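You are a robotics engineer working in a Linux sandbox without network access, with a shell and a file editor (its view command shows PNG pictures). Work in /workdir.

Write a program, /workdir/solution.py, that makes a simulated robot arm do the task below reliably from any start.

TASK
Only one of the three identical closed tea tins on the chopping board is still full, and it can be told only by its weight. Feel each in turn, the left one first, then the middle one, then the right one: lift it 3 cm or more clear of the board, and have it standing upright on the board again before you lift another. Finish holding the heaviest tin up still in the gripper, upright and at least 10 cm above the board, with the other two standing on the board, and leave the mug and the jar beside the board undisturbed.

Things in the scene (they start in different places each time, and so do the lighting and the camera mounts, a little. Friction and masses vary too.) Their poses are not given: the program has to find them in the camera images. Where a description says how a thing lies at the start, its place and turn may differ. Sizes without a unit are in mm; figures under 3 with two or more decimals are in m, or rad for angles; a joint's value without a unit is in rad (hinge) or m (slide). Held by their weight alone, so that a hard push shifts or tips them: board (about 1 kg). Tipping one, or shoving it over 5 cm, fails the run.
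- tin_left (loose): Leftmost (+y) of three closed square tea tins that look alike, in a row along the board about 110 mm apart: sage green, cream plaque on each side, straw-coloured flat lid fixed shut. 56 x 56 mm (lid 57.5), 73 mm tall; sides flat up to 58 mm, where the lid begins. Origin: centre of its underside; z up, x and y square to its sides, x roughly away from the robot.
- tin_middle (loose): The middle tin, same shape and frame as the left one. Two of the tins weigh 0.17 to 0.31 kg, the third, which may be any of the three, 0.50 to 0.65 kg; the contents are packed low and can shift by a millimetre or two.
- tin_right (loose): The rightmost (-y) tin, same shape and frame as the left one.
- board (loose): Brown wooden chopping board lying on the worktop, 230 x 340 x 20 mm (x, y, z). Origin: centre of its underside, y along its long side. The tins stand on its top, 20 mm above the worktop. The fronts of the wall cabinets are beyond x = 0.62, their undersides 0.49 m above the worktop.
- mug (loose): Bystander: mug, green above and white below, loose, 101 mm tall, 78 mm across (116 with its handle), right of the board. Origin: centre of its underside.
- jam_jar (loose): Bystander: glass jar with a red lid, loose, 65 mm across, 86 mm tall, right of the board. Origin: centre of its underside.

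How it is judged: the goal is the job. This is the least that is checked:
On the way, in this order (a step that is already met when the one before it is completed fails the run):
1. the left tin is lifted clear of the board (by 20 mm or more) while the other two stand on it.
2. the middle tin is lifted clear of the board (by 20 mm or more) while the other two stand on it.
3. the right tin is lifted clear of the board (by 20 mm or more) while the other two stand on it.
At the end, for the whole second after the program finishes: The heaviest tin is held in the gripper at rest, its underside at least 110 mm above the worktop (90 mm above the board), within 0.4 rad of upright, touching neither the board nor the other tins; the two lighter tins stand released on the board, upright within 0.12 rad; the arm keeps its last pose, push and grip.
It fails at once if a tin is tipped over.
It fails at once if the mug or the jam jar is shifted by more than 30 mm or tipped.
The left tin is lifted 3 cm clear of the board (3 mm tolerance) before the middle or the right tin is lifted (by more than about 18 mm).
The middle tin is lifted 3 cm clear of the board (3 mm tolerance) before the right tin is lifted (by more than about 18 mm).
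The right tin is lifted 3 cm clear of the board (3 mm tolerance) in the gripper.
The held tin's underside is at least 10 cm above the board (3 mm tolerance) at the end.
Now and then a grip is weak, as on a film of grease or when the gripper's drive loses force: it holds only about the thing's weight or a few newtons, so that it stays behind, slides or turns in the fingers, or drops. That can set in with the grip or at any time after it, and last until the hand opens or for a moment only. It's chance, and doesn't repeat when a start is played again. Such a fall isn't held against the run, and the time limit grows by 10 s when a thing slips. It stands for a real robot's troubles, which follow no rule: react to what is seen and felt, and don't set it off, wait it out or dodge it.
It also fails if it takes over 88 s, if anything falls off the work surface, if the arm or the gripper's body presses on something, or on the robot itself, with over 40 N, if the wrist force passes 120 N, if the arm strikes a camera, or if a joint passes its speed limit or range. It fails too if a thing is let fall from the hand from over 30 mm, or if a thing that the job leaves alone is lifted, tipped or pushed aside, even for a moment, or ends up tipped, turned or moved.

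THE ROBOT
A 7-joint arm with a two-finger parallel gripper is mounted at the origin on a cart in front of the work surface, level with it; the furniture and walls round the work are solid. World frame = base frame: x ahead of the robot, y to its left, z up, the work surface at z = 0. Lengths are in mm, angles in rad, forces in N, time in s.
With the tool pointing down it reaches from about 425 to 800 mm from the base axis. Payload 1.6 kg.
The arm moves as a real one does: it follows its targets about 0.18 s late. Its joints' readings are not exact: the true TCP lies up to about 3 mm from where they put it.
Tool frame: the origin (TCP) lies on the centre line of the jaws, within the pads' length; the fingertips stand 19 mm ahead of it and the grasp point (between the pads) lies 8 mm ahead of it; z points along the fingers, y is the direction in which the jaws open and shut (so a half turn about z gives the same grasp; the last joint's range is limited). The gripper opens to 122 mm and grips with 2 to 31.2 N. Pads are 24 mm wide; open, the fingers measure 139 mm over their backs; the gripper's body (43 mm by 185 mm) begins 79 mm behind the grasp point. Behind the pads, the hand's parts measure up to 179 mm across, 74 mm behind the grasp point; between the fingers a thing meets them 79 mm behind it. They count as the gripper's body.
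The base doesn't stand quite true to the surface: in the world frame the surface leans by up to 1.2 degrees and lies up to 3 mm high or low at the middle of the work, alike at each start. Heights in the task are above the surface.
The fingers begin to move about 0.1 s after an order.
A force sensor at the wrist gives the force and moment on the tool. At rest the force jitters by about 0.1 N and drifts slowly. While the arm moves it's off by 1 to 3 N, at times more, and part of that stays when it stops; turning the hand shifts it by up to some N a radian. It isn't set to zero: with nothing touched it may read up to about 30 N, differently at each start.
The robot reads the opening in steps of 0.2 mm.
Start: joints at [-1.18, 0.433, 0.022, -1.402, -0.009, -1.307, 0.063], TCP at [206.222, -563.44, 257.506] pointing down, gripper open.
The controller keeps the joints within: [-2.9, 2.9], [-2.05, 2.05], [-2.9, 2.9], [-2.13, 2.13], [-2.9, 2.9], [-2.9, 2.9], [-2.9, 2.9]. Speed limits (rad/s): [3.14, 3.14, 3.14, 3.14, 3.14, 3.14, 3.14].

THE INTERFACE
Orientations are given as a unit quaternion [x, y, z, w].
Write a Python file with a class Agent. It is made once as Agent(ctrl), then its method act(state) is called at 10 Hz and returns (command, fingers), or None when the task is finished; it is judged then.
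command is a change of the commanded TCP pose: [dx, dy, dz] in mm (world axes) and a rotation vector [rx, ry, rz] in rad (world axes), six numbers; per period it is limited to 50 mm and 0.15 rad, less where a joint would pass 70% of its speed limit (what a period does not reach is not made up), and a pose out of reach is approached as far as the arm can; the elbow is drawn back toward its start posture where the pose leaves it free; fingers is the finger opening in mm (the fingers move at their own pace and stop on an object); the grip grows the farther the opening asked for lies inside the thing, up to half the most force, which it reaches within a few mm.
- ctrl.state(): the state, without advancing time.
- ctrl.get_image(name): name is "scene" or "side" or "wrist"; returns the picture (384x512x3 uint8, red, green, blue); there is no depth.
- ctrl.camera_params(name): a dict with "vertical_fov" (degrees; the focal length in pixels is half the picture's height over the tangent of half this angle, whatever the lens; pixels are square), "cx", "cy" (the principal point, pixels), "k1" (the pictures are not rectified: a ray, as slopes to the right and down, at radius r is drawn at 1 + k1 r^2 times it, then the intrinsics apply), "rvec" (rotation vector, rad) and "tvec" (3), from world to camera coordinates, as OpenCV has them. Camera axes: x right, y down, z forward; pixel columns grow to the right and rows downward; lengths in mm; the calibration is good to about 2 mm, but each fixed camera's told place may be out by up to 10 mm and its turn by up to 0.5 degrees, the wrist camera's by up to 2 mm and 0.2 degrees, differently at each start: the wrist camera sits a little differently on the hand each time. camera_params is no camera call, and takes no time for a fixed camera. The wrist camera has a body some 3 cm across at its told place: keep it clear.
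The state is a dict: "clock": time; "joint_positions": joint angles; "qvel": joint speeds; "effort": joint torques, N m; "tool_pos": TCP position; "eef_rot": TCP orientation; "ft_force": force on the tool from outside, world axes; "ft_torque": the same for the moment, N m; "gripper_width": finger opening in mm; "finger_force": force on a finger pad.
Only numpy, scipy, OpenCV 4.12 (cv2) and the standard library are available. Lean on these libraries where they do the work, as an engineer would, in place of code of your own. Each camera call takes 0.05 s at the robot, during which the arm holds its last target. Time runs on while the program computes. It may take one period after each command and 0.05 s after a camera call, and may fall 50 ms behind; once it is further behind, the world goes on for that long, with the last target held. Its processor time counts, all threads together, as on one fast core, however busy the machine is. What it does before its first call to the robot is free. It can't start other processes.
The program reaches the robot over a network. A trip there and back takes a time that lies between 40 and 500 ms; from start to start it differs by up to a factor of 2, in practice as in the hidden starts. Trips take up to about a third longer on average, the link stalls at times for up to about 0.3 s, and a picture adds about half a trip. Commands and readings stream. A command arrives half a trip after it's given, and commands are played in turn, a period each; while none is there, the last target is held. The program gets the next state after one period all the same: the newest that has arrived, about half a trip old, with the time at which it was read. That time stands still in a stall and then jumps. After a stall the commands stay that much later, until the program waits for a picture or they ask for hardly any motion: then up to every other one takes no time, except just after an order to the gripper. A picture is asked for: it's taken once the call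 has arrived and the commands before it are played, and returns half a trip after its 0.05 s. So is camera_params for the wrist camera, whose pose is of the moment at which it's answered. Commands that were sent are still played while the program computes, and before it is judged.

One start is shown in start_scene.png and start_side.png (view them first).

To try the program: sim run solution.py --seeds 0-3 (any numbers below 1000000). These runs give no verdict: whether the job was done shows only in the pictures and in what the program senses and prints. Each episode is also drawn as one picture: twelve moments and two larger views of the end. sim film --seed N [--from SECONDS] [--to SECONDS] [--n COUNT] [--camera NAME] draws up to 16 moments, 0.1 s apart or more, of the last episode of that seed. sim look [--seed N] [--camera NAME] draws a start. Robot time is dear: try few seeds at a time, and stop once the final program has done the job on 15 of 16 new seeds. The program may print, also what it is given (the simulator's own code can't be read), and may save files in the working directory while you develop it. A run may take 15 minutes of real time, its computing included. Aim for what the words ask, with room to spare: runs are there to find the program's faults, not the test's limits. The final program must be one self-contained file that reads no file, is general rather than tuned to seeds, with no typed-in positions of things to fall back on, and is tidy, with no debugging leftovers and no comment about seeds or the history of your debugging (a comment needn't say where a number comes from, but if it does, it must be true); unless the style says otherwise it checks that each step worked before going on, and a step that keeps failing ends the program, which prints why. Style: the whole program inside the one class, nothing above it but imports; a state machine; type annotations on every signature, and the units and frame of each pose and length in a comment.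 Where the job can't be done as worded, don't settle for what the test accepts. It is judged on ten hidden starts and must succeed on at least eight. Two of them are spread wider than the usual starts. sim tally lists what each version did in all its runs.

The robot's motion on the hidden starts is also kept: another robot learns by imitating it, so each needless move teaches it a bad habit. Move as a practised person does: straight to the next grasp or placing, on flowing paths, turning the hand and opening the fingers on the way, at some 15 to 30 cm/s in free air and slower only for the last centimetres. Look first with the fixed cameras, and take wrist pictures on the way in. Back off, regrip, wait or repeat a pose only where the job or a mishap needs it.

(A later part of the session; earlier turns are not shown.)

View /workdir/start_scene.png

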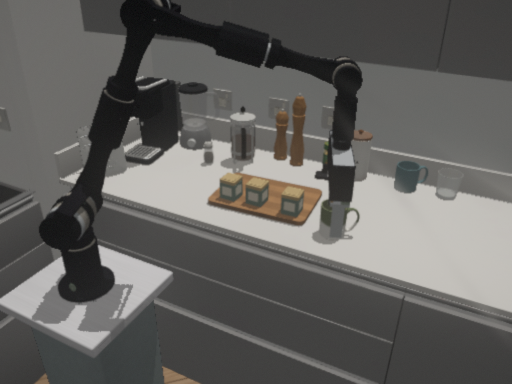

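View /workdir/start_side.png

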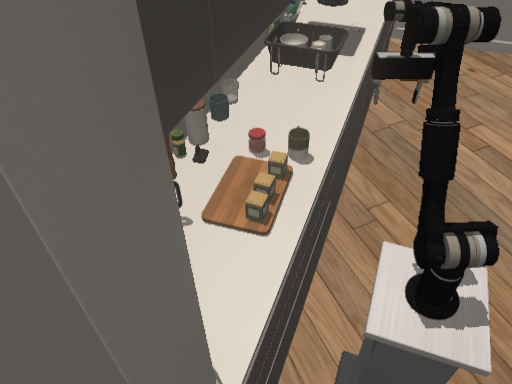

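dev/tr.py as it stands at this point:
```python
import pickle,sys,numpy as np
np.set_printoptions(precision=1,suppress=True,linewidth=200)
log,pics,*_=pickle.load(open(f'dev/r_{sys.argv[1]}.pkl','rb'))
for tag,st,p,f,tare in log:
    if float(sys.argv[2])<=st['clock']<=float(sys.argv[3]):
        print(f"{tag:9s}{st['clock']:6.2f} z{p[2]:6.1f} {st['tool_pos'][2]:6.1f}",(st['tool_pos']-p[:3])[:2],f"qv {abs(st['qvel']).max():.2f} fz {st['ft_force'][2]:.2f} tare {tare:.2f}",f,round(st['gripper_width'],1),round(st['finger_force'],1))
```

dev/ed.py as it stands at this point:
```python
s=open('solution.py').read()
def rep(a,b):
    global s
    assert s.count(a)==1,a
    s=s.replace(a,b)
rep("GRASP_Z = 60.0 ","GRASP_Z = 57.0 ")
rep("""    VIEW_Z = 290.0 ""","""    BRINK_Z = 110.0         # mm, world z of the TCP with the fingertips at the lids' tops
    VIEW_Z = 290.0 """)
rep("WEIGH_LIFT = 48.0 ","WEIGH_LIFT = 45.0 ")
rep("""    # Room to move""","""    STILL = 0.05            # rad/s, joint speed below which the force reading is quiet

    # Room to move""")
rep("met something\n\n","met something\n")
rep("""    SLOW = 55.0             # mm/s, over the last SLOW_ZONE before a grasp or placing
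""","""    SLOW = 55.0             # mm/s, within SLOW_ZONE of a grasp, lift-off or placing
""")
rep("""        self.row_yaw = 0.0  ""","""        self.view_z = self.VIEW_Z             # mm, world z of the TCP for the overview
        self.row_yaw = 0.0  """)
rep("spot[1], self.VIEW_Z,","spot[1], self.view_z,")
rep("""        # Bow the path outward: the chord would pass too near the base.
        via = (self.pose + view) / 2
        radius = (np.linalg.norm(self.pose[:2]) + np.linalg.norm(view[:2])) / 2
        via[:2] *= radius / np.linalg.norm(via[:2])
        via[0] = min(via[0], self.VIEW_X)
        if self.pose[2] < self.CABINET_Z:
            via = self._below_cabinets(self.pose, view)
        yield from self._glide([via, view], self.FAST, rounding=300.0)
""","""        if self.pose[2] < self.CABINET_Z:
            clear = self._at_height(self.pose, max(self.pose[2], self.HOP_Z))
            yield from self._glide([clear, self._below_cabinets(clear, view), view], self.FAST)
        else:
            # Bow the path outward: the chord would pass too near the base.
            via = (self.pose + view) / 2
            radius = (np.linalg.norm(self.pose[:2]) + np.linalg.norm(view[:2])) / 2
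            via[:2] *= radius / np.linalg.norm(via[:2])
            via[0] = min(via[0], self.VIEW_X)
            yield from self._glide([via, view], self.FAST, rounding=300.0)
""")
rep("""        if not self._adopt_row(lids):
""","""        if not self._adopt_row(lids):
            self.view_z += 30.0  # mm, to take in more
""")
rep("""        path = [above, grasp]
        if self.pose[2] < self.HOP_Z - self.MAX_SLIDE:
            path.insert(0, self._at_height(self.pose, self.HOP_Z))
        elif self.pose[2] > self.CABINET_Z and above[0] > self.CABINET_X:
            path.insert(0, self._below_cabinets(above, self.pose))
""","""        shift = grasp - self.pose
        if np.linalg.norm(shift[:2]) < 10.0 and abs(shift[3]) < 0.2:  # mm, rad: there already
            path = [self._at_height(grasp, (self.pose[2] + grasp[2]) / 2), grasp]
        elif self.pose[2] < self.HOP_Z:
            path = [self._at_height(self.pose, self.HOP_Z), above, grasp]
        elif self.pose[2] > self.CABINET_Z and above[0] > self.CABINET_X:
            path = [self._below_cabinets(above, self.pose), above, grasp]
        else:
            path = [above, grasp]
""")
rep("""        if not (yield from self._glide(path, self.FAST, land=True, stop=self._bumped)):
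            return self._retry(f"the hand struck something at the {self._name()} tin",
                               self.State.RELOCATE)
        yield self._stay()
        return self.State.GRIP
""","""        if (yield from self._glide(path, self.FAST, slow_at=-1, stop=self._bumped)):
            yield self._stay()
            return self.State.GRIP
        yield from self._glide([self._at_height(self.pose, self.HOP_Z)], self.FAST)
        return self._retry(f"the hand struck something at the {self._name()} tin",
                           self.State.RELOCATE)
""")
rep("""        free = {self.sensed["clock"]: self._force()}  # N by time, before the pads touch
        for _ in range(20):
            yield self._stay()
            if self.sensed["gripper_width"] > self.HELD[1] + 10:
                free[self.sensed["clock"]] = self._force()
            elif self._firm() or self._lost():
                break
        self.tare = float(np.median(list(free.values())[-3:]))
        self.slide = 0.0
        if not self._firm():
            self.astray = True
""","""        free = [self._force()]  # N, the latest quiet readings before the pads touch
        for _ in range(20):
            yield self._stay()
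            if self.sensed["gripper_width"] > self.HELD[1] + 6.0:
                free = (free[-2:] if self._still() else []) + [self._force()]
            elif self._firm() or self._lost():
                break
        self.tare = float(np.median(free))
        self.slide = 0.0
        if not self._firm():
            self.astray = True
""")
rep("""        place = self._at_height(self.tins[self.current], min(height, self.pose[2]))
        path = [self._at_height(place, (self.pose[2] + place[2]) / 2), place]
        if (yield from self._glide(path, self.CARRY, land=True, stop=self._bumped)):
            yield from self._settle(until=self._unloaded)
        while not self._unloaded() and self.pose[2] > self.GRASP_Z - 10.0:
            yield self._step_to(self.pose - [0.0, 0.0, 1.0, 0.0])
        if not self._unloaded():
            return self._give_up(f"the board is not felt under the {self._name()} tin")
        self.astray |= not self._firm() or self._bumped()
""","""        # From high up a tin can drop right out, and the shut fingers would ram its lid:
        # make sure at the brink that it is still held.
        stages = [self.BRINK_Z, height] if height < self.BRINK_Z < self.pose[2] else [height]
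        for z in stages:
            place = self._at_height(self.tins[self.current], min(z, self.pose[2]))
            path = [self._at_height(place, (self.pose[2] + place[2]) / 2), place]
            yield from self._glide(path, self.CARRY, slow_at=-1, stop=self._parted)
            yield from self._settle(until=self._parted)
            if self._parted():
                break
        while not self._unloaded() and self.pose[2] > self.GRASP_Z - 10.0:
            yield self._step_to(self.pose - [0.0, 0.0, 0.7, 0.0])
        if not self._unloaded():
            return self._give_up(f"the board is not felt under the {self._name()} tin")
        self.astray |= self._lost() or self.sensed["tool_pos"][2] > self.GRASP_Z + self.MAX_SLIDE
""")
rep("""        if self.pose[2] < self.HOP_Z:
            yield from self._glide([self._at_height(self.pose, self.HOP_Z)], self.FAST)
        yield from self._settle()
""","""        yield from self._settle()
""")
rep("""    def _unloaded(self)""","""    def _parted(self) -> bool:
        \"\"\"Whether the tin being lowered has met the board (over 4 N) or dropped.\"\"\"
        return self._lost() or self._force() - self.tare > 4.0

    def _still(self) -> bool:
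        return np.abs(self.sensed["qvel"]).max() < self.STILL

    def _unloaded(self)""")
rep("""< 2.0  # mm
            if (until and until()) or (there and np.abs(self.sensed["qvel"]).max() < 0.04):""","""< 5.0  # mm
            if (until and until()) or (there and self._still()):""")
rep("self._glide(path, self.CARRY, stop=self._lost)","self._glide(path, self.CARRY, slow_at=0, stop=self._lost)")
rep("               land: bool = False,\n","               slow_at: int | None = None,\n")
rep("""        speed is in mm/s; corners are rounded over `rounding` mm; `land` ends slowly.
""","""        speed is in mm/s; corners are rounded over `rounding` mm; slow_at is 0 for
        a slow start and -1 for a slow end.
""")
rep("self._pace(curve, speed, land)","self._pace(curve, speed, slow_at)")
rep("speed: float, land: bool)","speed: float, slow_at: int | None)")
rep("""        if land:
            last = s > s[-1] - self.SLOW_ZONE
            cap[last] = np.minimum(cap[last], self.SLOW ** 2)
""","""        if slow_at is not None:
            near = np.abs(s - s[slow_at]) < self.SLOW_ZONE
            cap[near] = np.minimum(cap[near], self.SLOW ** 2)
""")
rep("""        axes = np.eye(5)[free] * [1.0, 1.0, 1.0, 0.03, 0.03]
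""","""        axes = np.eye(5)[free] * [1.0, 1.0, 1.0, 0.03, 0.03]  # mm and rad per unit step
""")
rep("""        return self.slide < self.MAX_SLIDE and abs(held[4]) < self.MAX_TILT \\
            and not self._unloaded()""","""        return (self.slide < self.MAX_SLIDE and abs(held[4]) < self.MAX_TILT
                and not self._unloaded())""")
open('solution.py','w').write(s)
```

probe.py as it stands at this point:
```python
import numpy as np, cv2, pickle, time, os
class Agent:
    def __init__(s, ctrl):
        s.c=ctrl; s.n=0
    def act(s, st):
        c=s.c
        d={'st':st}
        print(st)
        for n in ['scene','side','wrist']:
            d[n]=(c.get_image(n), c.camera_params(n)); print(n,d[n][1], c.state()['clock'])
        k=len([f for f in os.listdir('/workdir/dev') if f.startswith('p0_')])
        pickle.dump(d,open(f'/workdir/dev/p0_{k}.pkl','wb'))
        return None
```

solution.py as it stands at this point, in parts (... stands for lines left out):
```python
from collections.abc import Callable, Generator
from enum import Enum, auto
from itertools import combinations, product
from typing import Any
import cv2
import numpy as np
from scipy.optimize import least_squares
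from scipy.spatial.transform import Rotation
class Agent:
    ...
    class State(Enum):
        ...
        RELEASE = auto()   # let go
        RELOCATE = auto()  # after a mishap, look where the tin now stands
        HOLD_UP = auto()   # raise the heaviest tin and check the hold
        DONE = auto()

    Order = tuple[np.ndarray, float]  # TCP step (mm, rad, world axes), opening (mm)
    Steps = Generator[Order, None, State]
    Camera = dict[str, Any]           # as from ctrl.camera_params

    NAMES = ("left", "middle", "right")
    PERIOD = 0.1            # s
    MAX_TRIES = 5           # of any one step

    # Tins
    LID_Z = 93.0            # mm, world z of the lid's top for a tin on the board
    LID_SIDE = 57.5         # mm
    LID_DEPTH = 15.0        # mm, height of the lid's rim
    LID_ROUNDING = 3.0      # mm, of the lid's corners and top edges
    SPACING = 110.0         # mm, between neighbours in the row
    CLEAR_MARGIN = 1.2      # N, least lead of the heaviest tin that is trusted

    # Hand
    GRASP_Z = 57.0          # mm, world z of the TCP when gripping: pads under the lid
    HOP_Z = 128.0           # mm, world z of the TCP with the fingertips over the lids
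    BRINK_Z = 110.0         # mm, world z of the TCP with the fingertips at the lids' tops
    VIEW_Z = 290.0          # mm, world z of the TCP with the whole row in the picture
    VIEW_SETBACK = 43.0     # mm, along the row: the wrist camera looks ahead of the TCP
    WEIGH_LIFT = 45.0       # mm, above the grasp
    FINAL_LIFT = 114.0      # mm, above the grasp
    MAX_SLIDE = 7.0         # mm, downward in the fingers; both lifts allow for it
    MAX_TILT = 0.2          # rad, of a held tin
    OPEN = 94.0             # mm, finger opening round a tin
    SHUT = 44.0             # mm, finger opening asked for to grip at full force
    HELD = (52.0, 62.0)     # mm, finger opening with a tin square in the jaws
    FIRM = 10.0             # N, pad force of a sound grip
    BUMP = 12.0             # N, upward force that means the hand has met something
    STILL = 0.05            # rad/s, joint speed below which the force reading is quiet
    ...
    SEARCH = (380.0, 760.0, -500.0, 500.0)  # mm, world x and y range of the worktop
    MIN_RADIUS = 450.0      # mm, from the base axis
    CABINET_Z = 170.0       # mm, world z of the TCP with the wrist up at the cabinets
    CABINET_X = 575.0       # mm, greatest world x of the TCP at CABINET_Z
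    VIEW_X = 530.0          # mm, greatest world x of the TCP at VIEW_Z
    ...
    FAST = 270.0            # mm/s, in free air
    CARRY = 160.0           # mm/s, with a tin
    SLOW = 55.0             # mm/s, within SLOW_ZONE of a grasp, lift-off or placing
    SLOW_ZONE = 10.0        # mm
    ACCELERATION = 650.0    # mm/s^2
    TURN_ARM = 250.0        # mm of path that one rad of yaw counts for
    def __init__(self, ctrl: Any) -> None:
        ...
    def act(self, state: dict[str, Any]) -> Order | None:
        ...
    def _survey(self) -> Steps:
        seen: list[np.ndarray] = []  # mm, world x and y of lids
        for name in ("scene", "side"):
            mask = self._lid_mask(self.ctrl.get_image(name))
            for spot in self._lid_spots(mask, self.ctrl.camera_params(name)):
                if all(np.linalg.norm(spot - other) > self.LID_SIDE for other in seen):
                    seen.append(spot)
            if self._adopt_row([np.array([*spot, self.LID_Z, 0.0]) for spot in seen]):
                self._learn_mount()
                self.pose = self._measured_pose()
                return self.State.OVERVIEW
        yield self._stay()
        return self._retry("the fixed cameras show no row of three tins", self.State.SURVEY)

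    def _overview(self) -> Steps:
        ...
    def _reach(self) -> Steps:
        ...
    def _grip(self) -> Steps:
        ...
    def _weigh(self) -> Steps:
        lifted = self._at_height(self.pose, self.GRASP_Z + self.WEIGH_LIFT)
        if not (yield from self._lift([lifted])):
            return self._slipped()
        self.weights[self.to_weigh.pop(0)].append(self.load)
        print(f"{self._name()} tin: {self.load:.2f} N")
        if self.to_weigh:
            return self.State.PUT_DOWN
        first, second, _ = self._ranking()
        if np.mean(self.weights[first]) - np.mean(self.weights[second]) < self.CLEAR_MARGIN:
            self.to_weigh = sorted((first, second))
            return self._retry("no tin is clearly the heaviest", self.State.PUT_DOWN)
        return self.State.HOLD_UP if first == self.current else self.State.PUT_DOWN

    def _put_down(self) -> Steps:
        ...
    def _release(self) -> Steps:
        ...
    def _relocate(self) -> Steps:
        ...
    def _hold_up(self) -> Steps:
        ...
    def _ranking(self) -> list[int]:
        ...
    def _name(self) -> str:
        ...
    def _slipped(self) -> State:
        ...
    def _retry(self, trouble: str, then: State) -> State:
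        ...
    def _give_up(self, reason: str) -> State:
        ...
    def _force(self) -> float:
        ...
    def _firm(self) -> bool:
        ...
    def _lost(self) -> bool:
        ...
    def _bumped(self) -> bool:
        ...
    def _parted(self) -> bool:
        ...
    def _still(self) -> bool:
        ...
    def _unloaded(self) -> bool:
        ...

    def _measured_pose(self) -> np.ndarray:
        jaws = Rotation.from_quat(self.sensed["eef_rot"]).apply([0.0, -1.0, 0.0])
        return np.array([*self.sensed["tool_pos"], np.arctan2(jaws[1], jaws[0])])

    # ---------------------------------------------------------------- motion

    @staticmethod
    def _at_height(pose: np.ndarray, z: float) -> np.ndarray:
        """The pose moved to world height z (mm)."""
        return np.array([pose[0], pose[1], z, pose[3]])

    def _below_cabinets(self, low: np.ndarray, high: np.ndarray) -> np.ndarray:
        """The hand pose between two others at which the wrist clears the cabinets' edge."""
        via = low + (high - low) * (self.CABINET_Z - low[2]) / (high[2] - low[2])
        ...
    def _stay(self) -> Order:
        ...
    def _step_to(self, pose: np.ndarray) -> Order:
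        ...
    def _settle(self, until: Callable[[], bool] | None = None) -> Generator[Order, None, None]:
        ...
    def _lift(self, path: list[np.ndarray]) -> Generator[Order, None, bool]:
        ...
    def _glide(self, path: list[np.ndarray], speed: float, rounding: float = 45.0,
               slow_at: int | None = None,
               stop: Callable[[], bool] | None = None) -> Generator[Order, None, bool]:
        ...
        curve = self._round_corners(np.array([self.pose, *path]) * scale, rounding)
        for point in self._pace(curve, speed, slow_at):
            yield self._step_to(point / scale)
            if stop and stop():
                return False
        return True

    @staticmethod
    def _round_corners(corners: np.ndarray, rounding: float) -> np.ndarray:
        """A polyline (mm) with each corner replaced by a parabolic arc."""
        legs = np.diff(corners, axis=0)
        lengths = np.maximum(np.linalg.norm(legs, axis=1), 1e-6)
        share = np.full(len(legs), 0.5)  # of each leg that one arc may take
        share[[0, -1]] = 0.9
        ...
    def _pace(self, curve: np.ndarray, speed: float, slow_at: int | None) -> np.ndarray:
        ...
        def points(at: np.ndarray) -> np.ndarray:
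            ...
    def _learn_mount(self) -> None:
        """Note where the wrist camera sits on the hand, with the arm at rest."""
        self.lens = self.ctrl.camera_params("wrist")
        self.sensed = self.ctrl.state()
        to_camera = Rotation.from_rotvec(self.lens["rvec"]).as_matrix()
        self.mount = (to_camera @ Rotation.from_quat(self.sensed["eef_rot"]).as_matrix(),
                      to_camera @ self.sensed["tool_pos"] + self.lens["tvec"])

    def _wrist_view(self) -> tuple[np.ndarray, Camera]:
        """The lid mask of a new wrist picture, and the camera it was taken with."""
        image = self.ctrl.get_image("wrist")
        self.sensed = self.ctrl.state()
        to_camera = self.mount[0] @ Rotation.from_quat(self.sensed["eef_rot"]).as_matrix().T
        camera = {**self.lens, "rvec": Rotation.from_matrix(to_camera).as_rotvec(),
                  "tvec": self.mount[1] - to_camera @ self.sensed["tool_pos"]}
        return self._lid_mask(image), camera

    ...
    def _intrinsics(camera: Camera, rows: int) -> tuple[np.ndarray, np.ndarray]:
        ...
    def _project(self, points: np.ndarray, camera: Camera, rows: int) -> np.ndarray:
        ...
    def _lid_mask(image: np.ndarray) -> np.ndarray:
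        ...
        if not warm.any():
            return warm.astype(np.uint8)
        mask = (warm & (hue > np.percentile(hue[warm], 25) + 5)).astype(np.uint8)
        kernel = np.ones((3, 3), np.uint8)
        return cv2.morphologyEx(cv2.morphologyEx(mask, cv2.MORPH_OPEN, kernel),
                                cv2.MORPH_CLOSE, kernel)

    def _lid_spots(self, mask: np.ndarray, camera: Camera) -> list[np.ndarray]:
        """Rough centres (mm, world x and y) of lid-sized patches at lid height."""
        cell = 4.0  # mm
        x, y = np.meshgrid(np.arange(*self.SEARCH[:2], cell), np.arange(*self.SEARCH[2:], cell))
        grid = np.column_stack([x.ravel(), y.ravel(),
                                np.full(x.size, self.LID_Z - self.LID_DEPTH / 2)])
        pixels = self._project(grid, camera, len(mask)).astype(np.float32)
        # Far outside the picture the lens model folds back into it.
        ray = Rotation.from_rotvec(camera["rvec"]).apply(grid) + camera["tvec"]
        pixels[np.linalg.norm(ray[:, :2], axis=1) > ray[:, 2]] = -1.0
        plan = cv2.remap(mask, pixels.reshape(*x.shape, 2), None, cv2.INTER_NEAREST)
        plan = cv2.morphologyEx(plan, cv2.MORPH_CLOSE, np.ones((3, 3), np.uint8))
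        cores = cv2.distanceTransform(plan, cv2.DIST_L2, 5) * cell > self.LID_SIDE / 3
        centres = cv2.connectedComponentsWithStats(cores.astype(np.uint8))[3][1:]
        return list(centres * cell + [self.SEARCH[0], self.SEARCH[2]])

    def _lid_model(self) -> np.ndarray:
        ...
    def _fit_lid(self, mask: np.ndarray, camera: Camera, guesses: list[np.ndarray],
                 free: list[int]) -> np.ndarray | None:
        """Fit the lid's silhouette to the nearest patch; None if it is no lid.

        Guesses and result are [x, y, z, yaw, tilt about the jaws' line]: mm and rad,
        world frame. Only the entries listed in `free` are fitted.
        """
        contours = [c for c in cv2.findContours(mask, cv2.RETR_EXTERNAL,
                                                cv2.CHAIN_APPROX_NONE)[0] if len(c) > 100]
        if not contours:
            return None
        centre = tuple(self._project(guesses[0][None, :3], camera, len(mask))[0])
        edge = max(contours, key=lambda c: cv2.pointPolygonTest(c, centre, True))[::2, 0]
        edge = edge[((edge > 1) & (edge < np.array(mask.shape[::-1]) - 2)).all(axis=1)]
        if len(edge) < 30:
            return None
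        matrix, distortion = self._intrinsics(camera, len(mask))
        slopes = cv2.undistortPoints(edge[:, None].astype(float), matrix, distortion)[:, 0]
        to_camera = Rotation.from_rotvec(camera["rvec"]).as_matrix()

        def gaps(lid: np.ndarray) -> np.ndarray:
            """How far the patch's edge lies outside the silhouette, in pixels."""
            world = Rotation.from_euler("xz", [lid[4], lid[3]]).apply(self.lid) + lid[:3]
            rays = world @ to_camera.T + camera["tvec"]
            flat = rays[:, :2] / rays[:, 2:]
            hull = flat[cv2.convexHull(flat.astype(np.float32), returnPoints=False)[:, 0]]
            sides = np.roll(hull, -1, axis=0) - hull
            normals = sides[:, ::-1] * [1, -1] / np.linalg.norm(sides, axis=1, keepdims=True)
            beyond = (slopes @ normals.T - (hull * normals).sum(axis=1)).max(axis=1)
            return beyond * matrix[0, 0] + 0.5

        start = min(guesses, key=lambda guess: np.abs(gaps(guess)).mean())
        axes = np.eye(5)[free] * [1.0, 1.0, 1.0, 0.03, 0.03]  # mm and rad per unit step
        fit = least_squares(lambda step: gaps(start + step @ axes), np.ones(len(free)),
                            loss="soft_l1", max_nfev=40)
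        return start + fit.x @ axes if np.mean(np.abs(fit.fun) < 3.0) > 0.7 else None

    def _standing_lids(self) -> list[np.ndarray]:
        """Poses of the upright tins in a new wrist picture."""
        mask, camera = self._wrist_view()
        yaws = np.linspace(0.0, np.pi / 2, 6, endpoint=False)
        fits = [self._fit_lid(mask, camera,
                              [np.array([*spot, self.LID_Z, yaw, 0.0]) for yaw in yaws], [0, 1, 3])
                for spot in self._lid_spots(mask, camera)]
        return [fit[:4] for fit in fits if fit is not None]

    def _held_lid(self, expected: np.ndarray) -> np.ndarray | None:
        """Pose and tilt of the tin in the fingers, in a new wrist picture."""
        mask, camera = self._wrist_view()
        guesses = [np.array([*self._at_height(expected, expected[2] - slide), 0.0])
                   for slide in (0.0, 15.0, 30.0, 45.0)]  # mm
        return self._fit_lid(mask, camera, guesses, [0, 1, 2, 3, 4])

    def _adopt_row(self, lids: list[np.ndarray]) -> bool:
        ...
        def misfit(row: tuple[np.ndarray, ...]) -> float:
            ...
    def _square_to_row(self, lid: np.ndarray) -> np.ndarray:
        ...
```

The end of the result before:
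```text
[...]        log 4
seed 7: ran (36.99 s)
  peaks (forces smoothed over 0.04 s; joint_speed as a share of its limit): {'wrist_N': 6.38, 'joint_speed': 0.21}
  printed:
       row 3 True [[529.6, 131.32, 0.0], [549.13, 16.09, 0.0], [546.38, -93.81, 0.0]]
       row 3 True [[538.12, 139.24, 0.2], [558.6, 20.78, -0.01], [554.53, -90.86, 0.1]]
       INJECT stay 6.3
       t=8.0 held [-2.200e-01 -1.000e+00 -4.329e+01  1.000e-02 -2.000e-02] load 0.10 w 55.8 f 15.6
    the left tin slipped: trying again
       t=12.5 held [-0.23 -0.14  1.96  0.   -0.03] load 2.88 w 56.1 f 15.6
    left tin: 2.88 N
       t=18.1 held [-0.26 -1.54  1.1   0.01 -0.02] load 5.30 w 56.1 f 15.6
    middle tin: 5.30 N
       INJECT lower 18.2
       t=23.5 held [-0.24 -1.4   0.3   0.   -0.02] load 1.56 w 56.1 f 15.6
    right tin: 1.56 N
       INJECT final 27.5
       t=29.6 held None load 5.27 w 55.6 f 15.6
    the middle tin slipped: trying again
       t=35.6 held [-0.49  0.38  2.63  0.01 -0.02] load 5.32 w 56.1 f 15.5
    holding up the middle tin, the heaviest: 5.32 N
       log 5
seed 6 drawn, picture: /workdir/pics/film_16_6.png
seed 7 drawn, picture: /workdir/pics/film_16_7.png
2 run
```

```bash
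cd /workdir; cat > dev/sh.py <<'E'
import sys,pickle;sys.path.insert(0,'.')
from solution import *
a=Agent(None);o=[]
for arg in sys.argv[1:]:
    k,i=map(int,arg.split(':'));im=pickle.load(open(f'dev/r_{k}.pkl','rb'))[1][i][2]
    m=a._lid_mask(im);v=im.copy();cv2.drawContours(v,cv2.findContours(m,0,1)[0],-1,(255,0,255))
    h=cv2.cvtColor(cv2.GaussianBlur(im.astype('f4')/255,(3,3),.6),cv2.COLOR_RGB2HSV)
    g=lambda x:cv2.applyColorMap(np.clip(x,0,255).astype('u1'),cv2.COLORMAP_JET)[...,::-1]
    o.append(np.hstack([v,g((h[...,0]-20)*255/25),g(h[...,1]*255/.6)]))
cv2.imwrite('dev/a.png',np.vstack(o)[...,::-1])
E
python3 dev/sh.py 4:1 4:3 5:-3
```

View /workdir/dev/a.png

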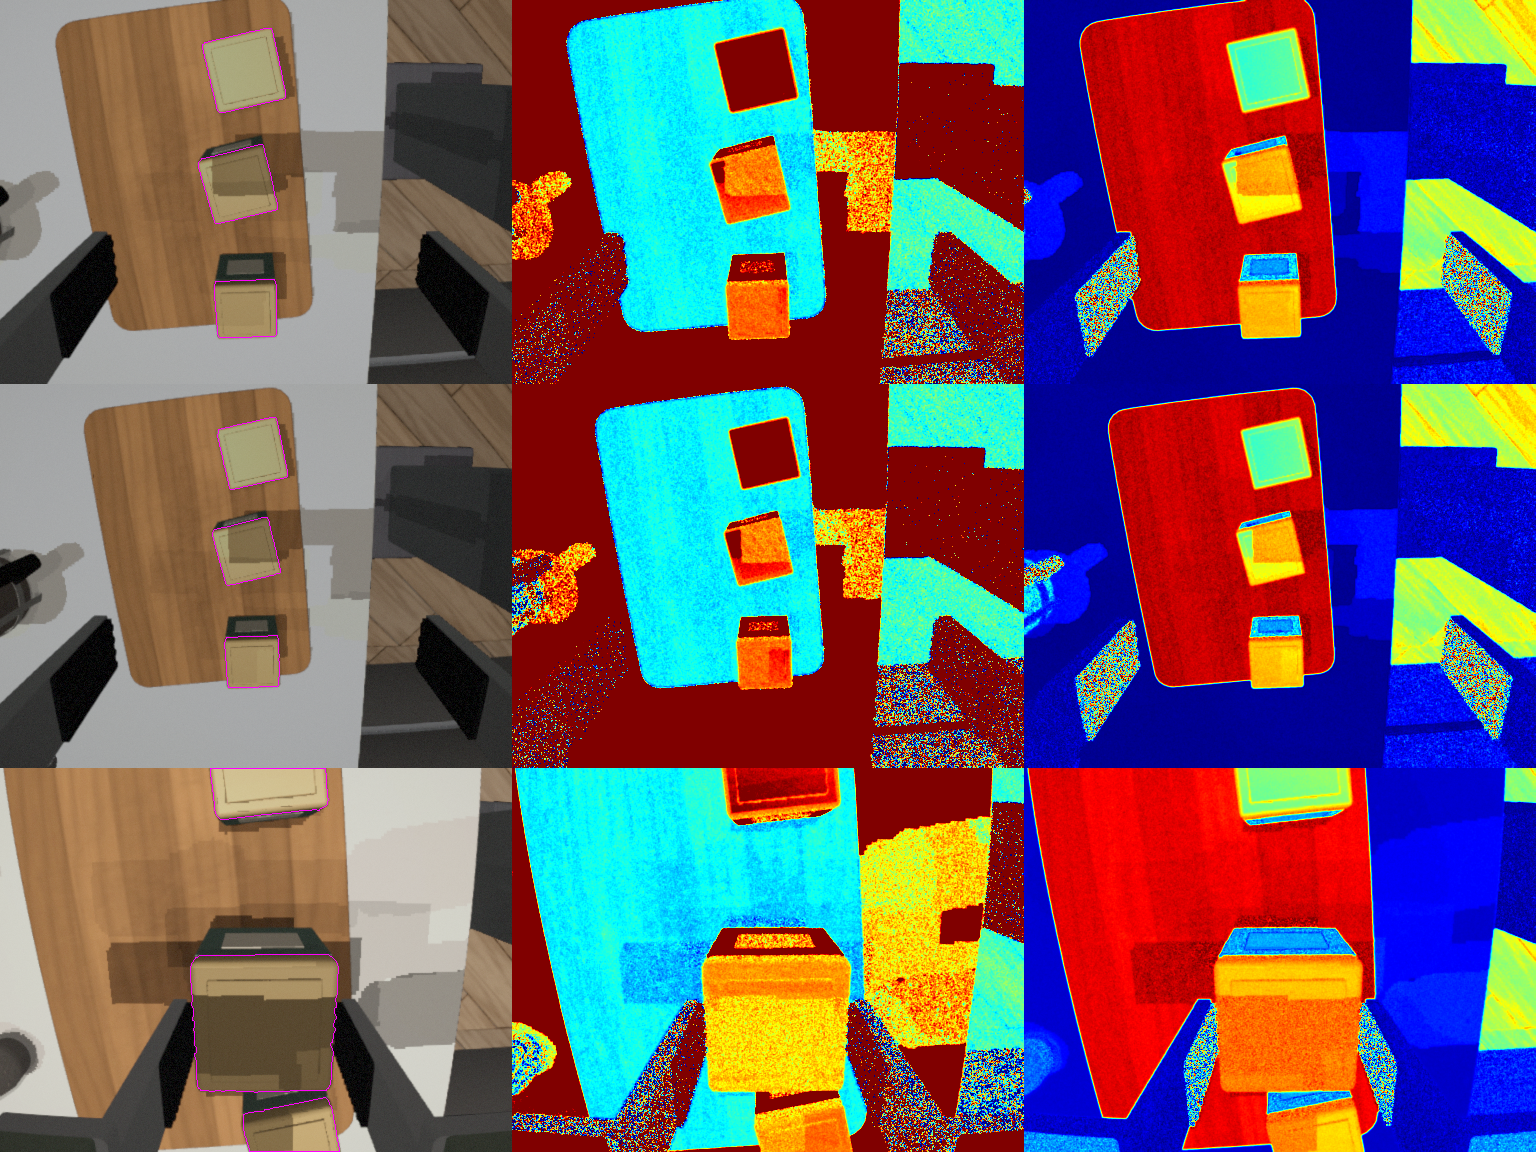

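```bash
cd /workdir; cat > dev/ed2.py <<'E'
exec(open('dev/ed.py').read().split('rep("GRASP')[0])
rep("""    Camera = dict[str, Any]           # as from ctrl.camera_params
""","""    Camera = dict[str, Any]           # as from ctrl.camera_params
    Fit = tuple[float, np.ndarray]    # share of an outline explained, and the lid's pose
""")
rep("""    CLEAR_MARGIN""","""    SATURATIONS = (0.29, 0.21, 0.13)  # floors tried for a lid's colour: glare pales it
    GOOD_FIT = 0.6          # least share of an outline that a lid must explain
    CLEAR_MARGIN""")
rep("""            mask = self._lid_mask(self.ctrl.get_image(name))
            for spot in self._lid_spots(mask, self.ctrl.camera_params(name)):
                if all(np.linalg.norm(spot - other) > self.LID_SIDE for other in seen):
                    seen.append(spot)
            if self._adopt_row([np.array([*spot, self.LID_Z, 0.0]) for spot in seen]):
                self._learn_mount()
                self.pose = self._measured_pose()
                return self.State.OVERVIEW
""","""            camera = self.ctrl.camera_params(name)
            for mask in self._lid_masks(self.ctrl.get_image(name)):
                seen += [np.array([*spot, self.LID_Z, 0.0])
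                         for spot in self._lid_spots(mask, camera)]
                if self._adopt_row(self._distinct(seen)):
                    self._learn_mount()
                    self.pose = self._measured_pose()
                    return self.State.OVERVIEW
""")
rep("[]  # mm, world x and y of lids","[]  # rough tin poses")
rep("""-> tuple[np.ndarray, Camera]:
        \"\"\"The lid mask of""","""-> tuple[list[np.ndarray], Camera]:
        \"\"\"The lid masks of""")
rep("return self._lid_mask(image), camera","return self._lid_masks(image), camera")
i=s.index("    @staticmethod\n    def _lid_mask(");j=s.index("    def _lid_spots")
s=s[:i]+'''    def _lid_masks(self, image: np.ndarray) -> list[np.ndarray]:
        """Straw-coloured pixels, yellower than the wood: a mask per saturation floor."""
        smooth = cv2.GaussianBlur(image.astype(np.float32) / 255, (3, 3), 0.6)
        hue, saturation, value = cv2.split(cv2.cvtColor(smooth, cv2.COLOR_RGB2HSV))
        warm = (hue > 15) & (hue < np.where(value > 0.5, 100, 55)) & (value > 0.12)  # degrees
        wood = hue[warm & (saturation > self.SATURATIONS[0])]
        if not wood.size:
            return []
        straw = warm & (hue > np.percentile(wood, 25) + 5)
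        kernel = np.ones((3, 3), np.uint8)
        masks = [(straw & (saturation > floor)).astype(np.uint8) for floor in self.SATURATIONS]
        return [cv2.morphologyEx(cv2.morphologyEx(mask, cv2.MORPH_OPEN, kernel),
                                 cv2.MORPH_CLOSE, kernel) for mask in masks]

'''+s[j:]
rep("""        centres = cv2.connectedComponentsWithStats(cores.astype(np.uint8))[3][1:]
""","""        _, _, stats, centres = cv2.connectedComponentsWithStats(cores.astype(np.uint8))
        centres = centres[stats[:, cv2.CC_STAT_AREA] * cell ** 2 < self.LID_SIDE ** 2]
""")
rep("""free: list[int]) -> np.ndarray | None:
        \"\"\"Fit the lid's silhouette to the nearest patch; None if it is no lid.

        Guesses and result are""","""free: list[int]) -> Fit:
        \"\"\"Fit the lid's silhouette to the outline of the nearest patch.

        The guesses and the pose are""")
rep("""        if not contours:
            return None""","""        if not contours:
            return 0.0, guesses[0]""")
rep("""        if len(edge) < 30:
            return None""","""        if len(edge) < 40:
            return 0.0, guesses[0]""")
rep("np.abs(gaps(guess)).mean())","np.log1p(np.abs(gaps(guess))).sum())")
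rep("""loss="soft_l1", max_nfev=40)
        return start + fit.x @ axes if np.mean(np.abs(fit.fun) < 3.0) > 0.7 else None""","""loss="cauchy", f_scale=2.0, max_nfev=25, ftol=1e-3)
        return float(np.mean(np.abs(fit.fun) < 2.0)), start + fit.x @ axes

    def _best_first(self, fits: list[Fit]) -> list[np.ndarray]:
        \"\"\"The poses of the good fits, best first.\"\"\"
        return [lid for share, lid in sorted(fits, key=lambda fit: -fit[0])
                if share > self.GOOD_FIT]

    def _distinct(self, lids: list[np.ndarray]) -> list[np.ndarray]:
        \"\"\"The first sighting of each lid.\"\"\"
        kept: list[np.ndarray] = []
        for lid in lids:
            if all(np.linalg.norm(lid[:2] - other[:2]) > 0.8 * self.LID_SIDE for other in kept):
                kept.append(lid)
        return kept""")
rep("""        mask, camera = self._wrist_view()
        yaws""","""        masks, camera = self._wrist_view()
        yaws""")
rep("""                for spot in self._lid_spots(mask, camera)]
        return [fit[:4] for fit in fits if fit is not None]""","""                for mask in masks for spot in self._lid_spots(mask, camera)]
        return [lid[:4] for lid in self._distinct(self._best_first(fits))]""")
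rep("""        mask, camera = self._wrist_view()
        guesses""","""        masks, camera = self._wrist_view()
        guesses""")
rep("for slide in (0.0, 15.0, 30.0, 45.0)]  # mm","for slide in np.arange(0.0, 60.0, 8.0)]  # mm")
rep("""        return self._fit_lid(mask, camera, guesses, [0, 1, 2, 3, 4])""","""        fits = [self._fit_lid(mask, camera, guesses, [0, 1, 2, 3, 4]) for mask in masks]
        return next(iter(self._best_first(fits)), None)""")
open('solution.py','w').write(s)
E
python3 dev/ed2.py
cat > dev/off2.py <<'E'
import sys,pickle,time,glob;sys.path.insert(0,'.')
from solution import *
np.set_printoptions(precision=2,suppress=True,linewidth=200)
class C:
    def get_image(s,n):return s.im
    def state(s):return s.st
c=C();a=Agent(c)
def variants(im):
    f=im.astype('f4');yield im
    for g in ([1.07,1,.88],[.93,1,1.08],[.96,1.04,.96],[1.03,.97,1.03],[.55]*3,[1.3]*3): yield np.clip(f*g,0,255).astype('u1')
    m=a._lid_masks(im)[1][...,None]*np.clip(1.3-np.mgrid[:384,:512][0]/250,0,1)[...,None]
    yield np.clip(f+m*np.array([25,35,45]),0,255).astype('u1')
for k in range(8):
    d=pickle.load(open(f'dev/p0_{k}.pkl','rb'))
    for n in ['scene','side']:
        print(k,n,[[len(a._lid_spots(m,d[n][1])) for m in a._lid_masks(v)] for v in variants(d[n][0])])
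for fn in sorted(glob.glob('dev/r_*.pkl')):
    log,pics,a.lens,a.mount=pickle.load(open(fn,'rb'))
    for tag,n,im,st in pics:
        if n!='wrist':continue
        c.st=a.sensed=st;o=[];T=[]
        for c.im in variants(im):
            t=time.process_time()
            if tag in('OVERVIEW','RELOCATE'):o.append(np.array(sorted(a._standing_lids(),key=lambda l:l[1])))
            else:
                e=a._measured_pose();e[2]+=35;h=a._held_lid(e);o.append(np.zeros((0,5)) if h is None else (h-np.r_[e,0])[None])
            T.append(time.process_time()-t)
        print(fn[4:],tag,len(o[0]),o[0][0] if len(o[0]) else None,[round(float(abs(x-o[0])[:,:3].max()),1) if x.shape==o[0].shape and len(x) else f'n={len(x)}' for x in o[1:]],round(T[0],2))
E
OMP_NUM_THREADS=1 python3 dev/off2.py; python3 dev/tr.py 5 29 34
```

```text
0 scene [[3, 3, 3], [3, 5, 6], [3, 3, 3], [3, 3, 3], [3, 3, 3], [3, 3, 4], [3, 3, 3], [2, 3, 3]]
0 side [[3, 3, 3], [3, 2, 2], [3, 3, 3], [3, 3, 2], [3, 3, 3], [3, 3, 3], [3, 3, 4], [3, 3, 3]]
1 scene [[3, 3, 4], [7, 6, 6], [3, 3, 3], [3, 3, 2], [3, 3, 3], [3, 3, 3], [3, 3, 6], [3, 3, 4]]
1 side [[3, 3, 12], [3, 3, 3], [3, 3, 3], [3, 3, 3], [4, 4, 4], [3, 3, 4], [3, 3, 10], [3, 3, 12]]
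2 scene [[3, 3, 3], [3, 1, 1], [0, 3, 3], [3, 3, 3], [3, 3, 3], [3, 3, 3], [3, 3, 3], [1, 3, 3]]
2 side [[3, 3, 3], [3, 9, 9], [3, 3, 3], [3, 3, 6], [4, 4, 4], [3, 3, 3], [3, 3, 3], [3, 3, 3]]
3 scene [[3, 3, 3], [3, 2, 1], [0, 3, 3], [3, 3, 3], [3, 3, 3], [3, 3, 3], [3, 3, 3], [0, 3, 3]]
3 side [[3, 3, 3], [3, 2, 2], [3, 3, 3], [3, 3, 2], [3, 3, 3], [3, 3, 3], [3, 3, 3], [3, 3, 3]]
4 scene [[3, 3, 3], [3, 4, 1], [0, 3, 3], [3, 3, 3], [3, 3, 4], [3, 3, 3], [3, 3, 3], [0, 3, 3]]
4 side [[3, 3, 3], [2, 7, 6], [3, 3, 3], [0, 0, 1], [3, 3, 4], [3, 3, 3], [3, 3, 3], [3, 3, 3]]
5 scene [[3, 3, 3], [4, 6, 1], [0, 3, 3], [3, 3, 3], [3, 3, 5], [3, 3, 3], [3, 3, 3], [0, 3, 3]]
5 side [[3, 3, 3], [3, 6, 9], [3, 3, 3], [3, 3, 3], [3, 3, 3], [3, 3, 3], [3, 3, 3], [3, 3, 3]]
6 scene [[3, 3, 3], [1, 9, 4], [3, 3, 3], [3, 3, 3], [3, 3, 3], [3, 3, 3], [3, 3, 3], [3, 3, 3]]
6 side [[3, 3, 3], [0, 1, 1], [3, 3, 3], [0, 0, 6], [4, 4, 4], [3, 3, 3], [3, 3, 3], [3, 3, 3]]
7 scene [[3, 3, 3], [3, 0, 0], [0, 3, 3], [3, 3, 3], [3, 3, 3], [3, 3, 3], [3, 3, 3], [0, 3, 3]]
7 side [[3, 3, 3], [0, 3, 3], [3, 3, 3], [1, 1, 1], [3, 3, 3], [3, 3, 3], [3, 3, 3], [3, 3, 3]]
r_0.pkl OVERVIEW 3 [486.76 -28.75  93.     1.39] [0.2, 0.2, 0.3, 0.3, 0.2, 0.0, 0.2] 0.06
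r_0.pkl WEIGH 1 [-0.28  2.35 -0.68 -0.   -0.03] [0.5, 0.1, 0.1, 0.8, 0.3, 0.1, 0.2] 0.02
r_0.pkl WEIGH 1 [ 0.    3.21 -1.96  0.   -0.04] [0.1, 0.1, 0.2, 0.7, 0.3, 0.0, 0.2] 0.03
r_0.pkl WEIGH 1 [-1.23  0.84 -3.03  0.   -0.03] [0.3, 0.2, 0.3, 0.7, 0.1, 0.2, 0.1] 0.03
r_0.pkl HOLD_UP 1 [-0.29  2.31 -0.63  0.   -0.02] [0.6, 0.2, 0.1, 0.7, 0.2, 0.1, 0.2] 0.02
r_1.pkl OVERVIEW 3 [ 518.33 -174.86   93.      1.21] [1.0, 0.3, 0.4, 0.3, 0.2, 0.0, 0.5] 0.06
r_1.pkl WEIGH 1 [ 0.81  3.86 -1.56 -0.   -0.02] [0.1, 0.6, 0.2, 'n=0', 0.3, 0.3, 0.3] 0.03
r_1.pkl WEIGH 1 [ 0.01  2.92 -2.78  0.   -0.02] [0.0, 0.4, 0.5, 1.1, 0.2, 0.1, 0.2] 0.03
r_1.pkl WEIGH 1 [ 0.45  3.61 -3.97  0.   -0.02] [0.2, 0.1, 0.3, 0.8, 0.3, 0.0, 0.1] 0.03
r_1.pkl HOLD_UP 1 [ 0.79  3.82 -1.55  0.   -0.02] [0.1, 0.3, 0.1, 1.8, 0.4, 0.2, 0.2] 0.03
r_2.pkl OVERVIEW 3 [ 570.34 -270.16   93.      0.45] [1.0, 0.3, 0.4, 0.1, 0.1, 0.1, 0.5] 0.07
r_2.pkl WEIGH 1 [-1.06  1.   -1.19 -0.   -0.01] [0.4, 0.1, 0.3, 0.6, 0.1, 0.0, 0.2] 0.02
r_2.pkl WEIGH 1 [-1.08  0.39 -1.23  0.   -0.01] [0.4, 0.3, 0.3, 0.7, 0.2, 0.4, 0.2] 0.03
r_2.pkl WEIGH 1 [-0.84 -0.39 -1.42  0.    0.01] [0.3, 0.2, 0.1, 0.7, 0.4, 0.1, 0.1] 0.03
r_2.pkl HOLD_UP 1 [-1.03  0.96 -1.11  0.   -0.01] [0.3, 0.2, 0.3, 0.5, 0.3, 0.2, 0.1] 0.03
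r_3.pkl OVERVIEW 3 [ 478.63 -150.62   93.     -0.1 ] [0.6, 0.3, 0.3, 0.5, 0.0, 0.2, 0.5] 0.07
r_3.pkl WEIGH 1 [-0.11  3.39  0.03 -0.   -0.01] [0.5, 0.0, 0.8, 0.4, 0.2, 0.2, 0.2] 0.03
r_3.pkl WEIGH 1 [ 0.11  4.23 -1.01  0.01 -0.  ] [0.1, 0.3, 0.2, 0.4, 0.2, 0.1, 0.1] 0.03
r_3.pkl WEIGH 1 [ -0.9    1.21 -15.6   -0.     0.  ] [0.3, 0.1, 0.1, 0.7, 0.4, 0.2, 0.1] 0.03
r_3.pkl RELOCATE 1 [ 478.89 -151.05   93.     -0.1 ] [0.1, 0.0, 0.1, 0.2, 0.0, 0.0, 0.0] 0.05
r_3.pkl WEIGH 1 [-1.06  1.25 -2.16 -0.    0.  ] [0.3, 0.4, 0.5, 0.3, 0.1, 0.1, 0.1] 0.03
r_3.pkl HOLD_UP 1 [-0.16  3.33 -1.49  0.   -0.  ] [0.2, 0.1, 0.2, 0.5, 0.1, 0.1, 0.1] 0.03
r_4.pkl OVERVIEW 3 [ 535.35 -140.16   93.      0.19] [0.7, 0.4, 0.3, 0.1, 'n=2', 0.0, 0.5] 0.06
r_4.pkl OVERVIEW 3 [ 535.35 -140.22   93.      0.2 ] [0.6, 0.3, 0.3, 0.2, 'n=2', 0.0, 0.6] 0.05
r_4.pkl OVERVIEW 3 [ 536.39 -140.38   93.      0.19] [0.6, 0.3, 0.3, 0.2, 'n=2', 0.0, 0.3] 0.06
r_4.pkl OVERVIEW 3 [ 535.03 -140.33   93.      0.19] [0.7, 0.3, 0.6, 0.1, 'n=2', 0.1, 0.6] 0.06
r_4.pkl OVERVIEW 3 [ 534.02 -140.37   93.      0.19] [0.7, 0.2, 0.5, 0.1, 'n=2', 0.0, 0.7] 0.06
r_5.pkl OVERVIEW 3 [554.52 -90.86  93.     0.1 ] [0.7, 0.5, 0.3, 0.2, 0.5, 0.1, 0.4] 0.06
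r_5.pkl WEIGH 1 [  0.16  -1.68 -41.7    0.     0.  ] [0.2, 0.5, 0.5, 2.1, 0.5, 0.1, 0.6] 0.03
r_5.pkl RELOCATE 1 [539.05 138.9   93.     0.21] [0.1, 0.0, 0.1, 0.1, 0.0, 0.0, 0.3] 0.05
r_5.pkl WEIGH 1 [-0.48 -0.5   3.18  0.   -0.03] [0.5, 0.0, 0.1, 0.9, 0.2, 0.3, 0.2] 0.03
r_5.pkl WEIGH 1 [-0.47 -1.85  2.6   0.   -0.04] [0.1, 0.1, 0.1, 'n=0', 0.4, 0.1, 0.1] 0.04
r_5.pkl WEIGH 1 [-0.35 -1.36  1.72  0.   -0.01] [0.3, 0.1, 0.2, 1.2, 0.4, 0.0, 0.1] 0.03
r_5.pkl HOLD_UP 0 None ['n=0', 'n=0', 'n=0', 'n=0', 'n=0', 'n=0', 'n=0'] 0.03
r_5.pkl RELOCATE 1 [558.87  24.88  93.    -0.01] [0.1, 0.2, 0.2, 'n=0', 0.0, 0.0, 0.3] 0.05
r_5.pkl HOLD_UP 1 [-0.57 -0.67  4.06  0.01 -0.02] [0.4, 0.2, 0.2, 0.6, 0.1, 0.2, 0.2] 0.03
HOLD_UP   29.08 z 171.0  169.6 [-0.5 -0.4] qv 0.01 fz -4.74 tare 0.49 44.0 55.6 15.6
PUT_DOWN  29.18 z 168.4  170.0 [-0.2  0.3] qv 0.02 fz -4.86 tare 0.49 44.0 55.6 15.6
PUT_DOWN  29.66 z 160.6  170.6 [0.2 0.3] qv 0.00 fz -4.97 tare 0.49 44.0 55.6 15.6
PUT_DOWN  29.77 z 147.8  170.7 [0.2 0.3] qv 0.00 fz -5.04 tare 0.49 44.0 55.6 15.6
PUT_DOWN  29.88 z 133.6  170.7 [0.2 0.3] qv 0.00 fz -5.05 tare 0.49 44.0 55.6 15.6
PUT_DOWN  29.98 z 123.2  170.6 [0.9 0.3] qv 0.06 fz -4.56 tare 0.49 44.0 55.6 15.6
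PUT_DOWN  30.06 z 117.5  170.0 [2.4 0.4] qv 0.21 fz -3.65 tare 0.49 44.0 55.6 15.6
PUT_DOWN  30.18 z 112.6  157.2 [4.8 0.5] qv 0.26 fz -5.25 tare 0.49 44.0 55.6 15.6
PUT_DOWN  30.28 z 110.0  142.9 [1.6 0.1] qv 0.14 fz 0.36 tare 0.49 44.0 57.2 0.0
PUT_DOWN  30.38 z 110.0  133.0 [ 2.6 -0.2] qv 0.35 fz -0.60 tare 0.49 44.0 58.7 0.0
PUT_DOWN  30.48 z 110.0  123.5 [2.7 0.1] qv 0.10 fz 0.82 tare 0.49 44.0 58.9 0.0
PUT_DOWN  30.58 z 110.0  116.1 [1.4 0.2] qv 0.09 fz -0.06 tare 0.49 44.0 58.9 0.0
PUT_DOWN  30.67 z 110.0  112.7 [1.  0.2] qv 0.05 fz 0.25 tare 0.49 44.0 58.9 0.0
PUT_DOWN  30.77 z 107.0  110.7 [0.7 0.2] qv 0.02 fz 0.28 tare 0.49 44.0 58.9 0.0
PUT_DOWN  30.87 z  97.9  110.2 [0.7 0.2] qv 0.01 fz 0.29 tare 0.49 44.0 58.9 0.0
PUT_DOWN  30.98 z  83.4  110.0 [0.7 0.2] qv 0.00 fz 0.45 tare 0.49 44.0 58.9 0.0
PUT_DOWN  31.07 z  70.7  109.8 [0.6 0.2] qv 0.01 fz 0.41 tare 0.49 44.0 58.9 0.0
PUT_DOWN  31.18 z  63.8  108.1 [0.7 0.2] qv 0.08 fz 1.12 tare 0.49 44.0 58.9 0.0
PUT_DOWN  31.27 z  58.5  102.3 [0.7 0.3] qv 0.18 fz 1.06 tare 0.49 44.0 58.9 0.0
PUT_DOWN  31.35 z  55.5   94.5 [0.7 0.3] qv 0.24 fz 0.56 tare 0.49 44.0 58.9 0.0
PUT_DOWN  31.48 z  55.5   78.8 [0.1 0.8] qv 0.24 fz -0.10 tare 0.49 44.0 58.9 0.0
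PUT_DOWN  31.58 z  55.5   68.4 [-0.1  0.8] qv 0.17 fz -0.44 tare 0.49 44.0 58.9 0.0
PUT_DOWN  31.68 z  55.5   61.8 [0.1 0.6] qv 0.12 fz 0.11 tare 0.49 44.0 58.9 0.0
PUT_DOWN  31.77 z  55.5   58.2 [0.2 0.4] qv 0.07 fz 0.35 tare 0.49 44.0 58.9 0.0
RELEASE   31.88 z  55.5   56.1 [0.2 0.4] qv 0.03 fz 0.06 tare 0.49 94.0 58.9 0.0
RELEASE   31.97 z  55.5   55.6 [0.4 0.4] qv 0.01 fz 0.49 tare 0.49 94.0 58.9 0.0
RELEASE   32.08 z  55.5   55.4 [0.4 0.4] qv 0.00 fz 0.67 tare 0.49 94.0 58.9 0.0
RELEASE   32.17 z  55.5   55.4 [0.4 0.4] qv 0.00 fz 0.69 tare 0.49 94.0 58.9 0.0
RELOCATE  32.28 z  55.5   55.3 [0.3 0.4] qv 0.00 fz 0.65 tare 0.49 94.0 72.5 0.0
REACH     32.38 z  56.0   55.2 [ 0.2 -1.8] qv 0.00 fz 0.64 tare 0.70 94.0 89.6 0.0
REACH     32.80 z  57.0   55.1 [ 0.  -3.6] qv 0.00 fz 0.70 tare 0.70 94.0 94.0 0.0
REACH     32.89 z  57.0   55.1 [ 0.  -3.6] qv 0.00 fz 0.49 tare 0.70 94.0 94.0 0.0
GRIP      32.99 z  57.0   55.1 [ 0.  -3.6] qv 0.00 fz 0.64 tare 0.70 44.0 94.0 0.0
GRIP      33.11 z  57.0   55.1 [-0.1 -3.4] qv 0.04 fz 0.63 tare 0.70 44.0 94.0 0.0
GRIP      33.21 z  57.0   55.1 [-0.7 -2. ] qv 0.03 fz 0.70 tare 0.70 44.0 94.0 0.0
GRIP      33.30 z  57.0   55.1 [-0.9 -0.8] qv 0.01 fz 0.31 tare 0.70 44.0 92.6 0.0
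GRIP      33.40 z  57.0   55.1 [-1.1 -0.5] qv 0.01 fz 0.40 tare 0.70 44.0 77.3 0.0
GRIP      33.50 z  57.0   55.1 [-0.8  0.1] qv 0.16 fz -0.22 tare 0.70 44.0 58.3 0.8
HOLD_UP   33.61 z  59.9   55.2 [-1.2  0.1] qv 0.05 fz 0.91 tare 0.40 44.0 56.1 15.6
HOLD_UP   33.70 z  65.1   55.2 [-1.2  0.1] qv 0.02 fz -0.20 tare 0.40 44.0 56.1 15.6
HOLD_UP   33.81 z  71.7   55.2 [-1.2  0.1] qv 0.01 fz 0.19 tare 0.40 44.0 56.1 15.6
HOLD_UP   33.88 z  83.9   55.2 [-1.1  0.1] qv 0.01 fz -0.31 tare 0.40 44.0 56.1 15.6
```

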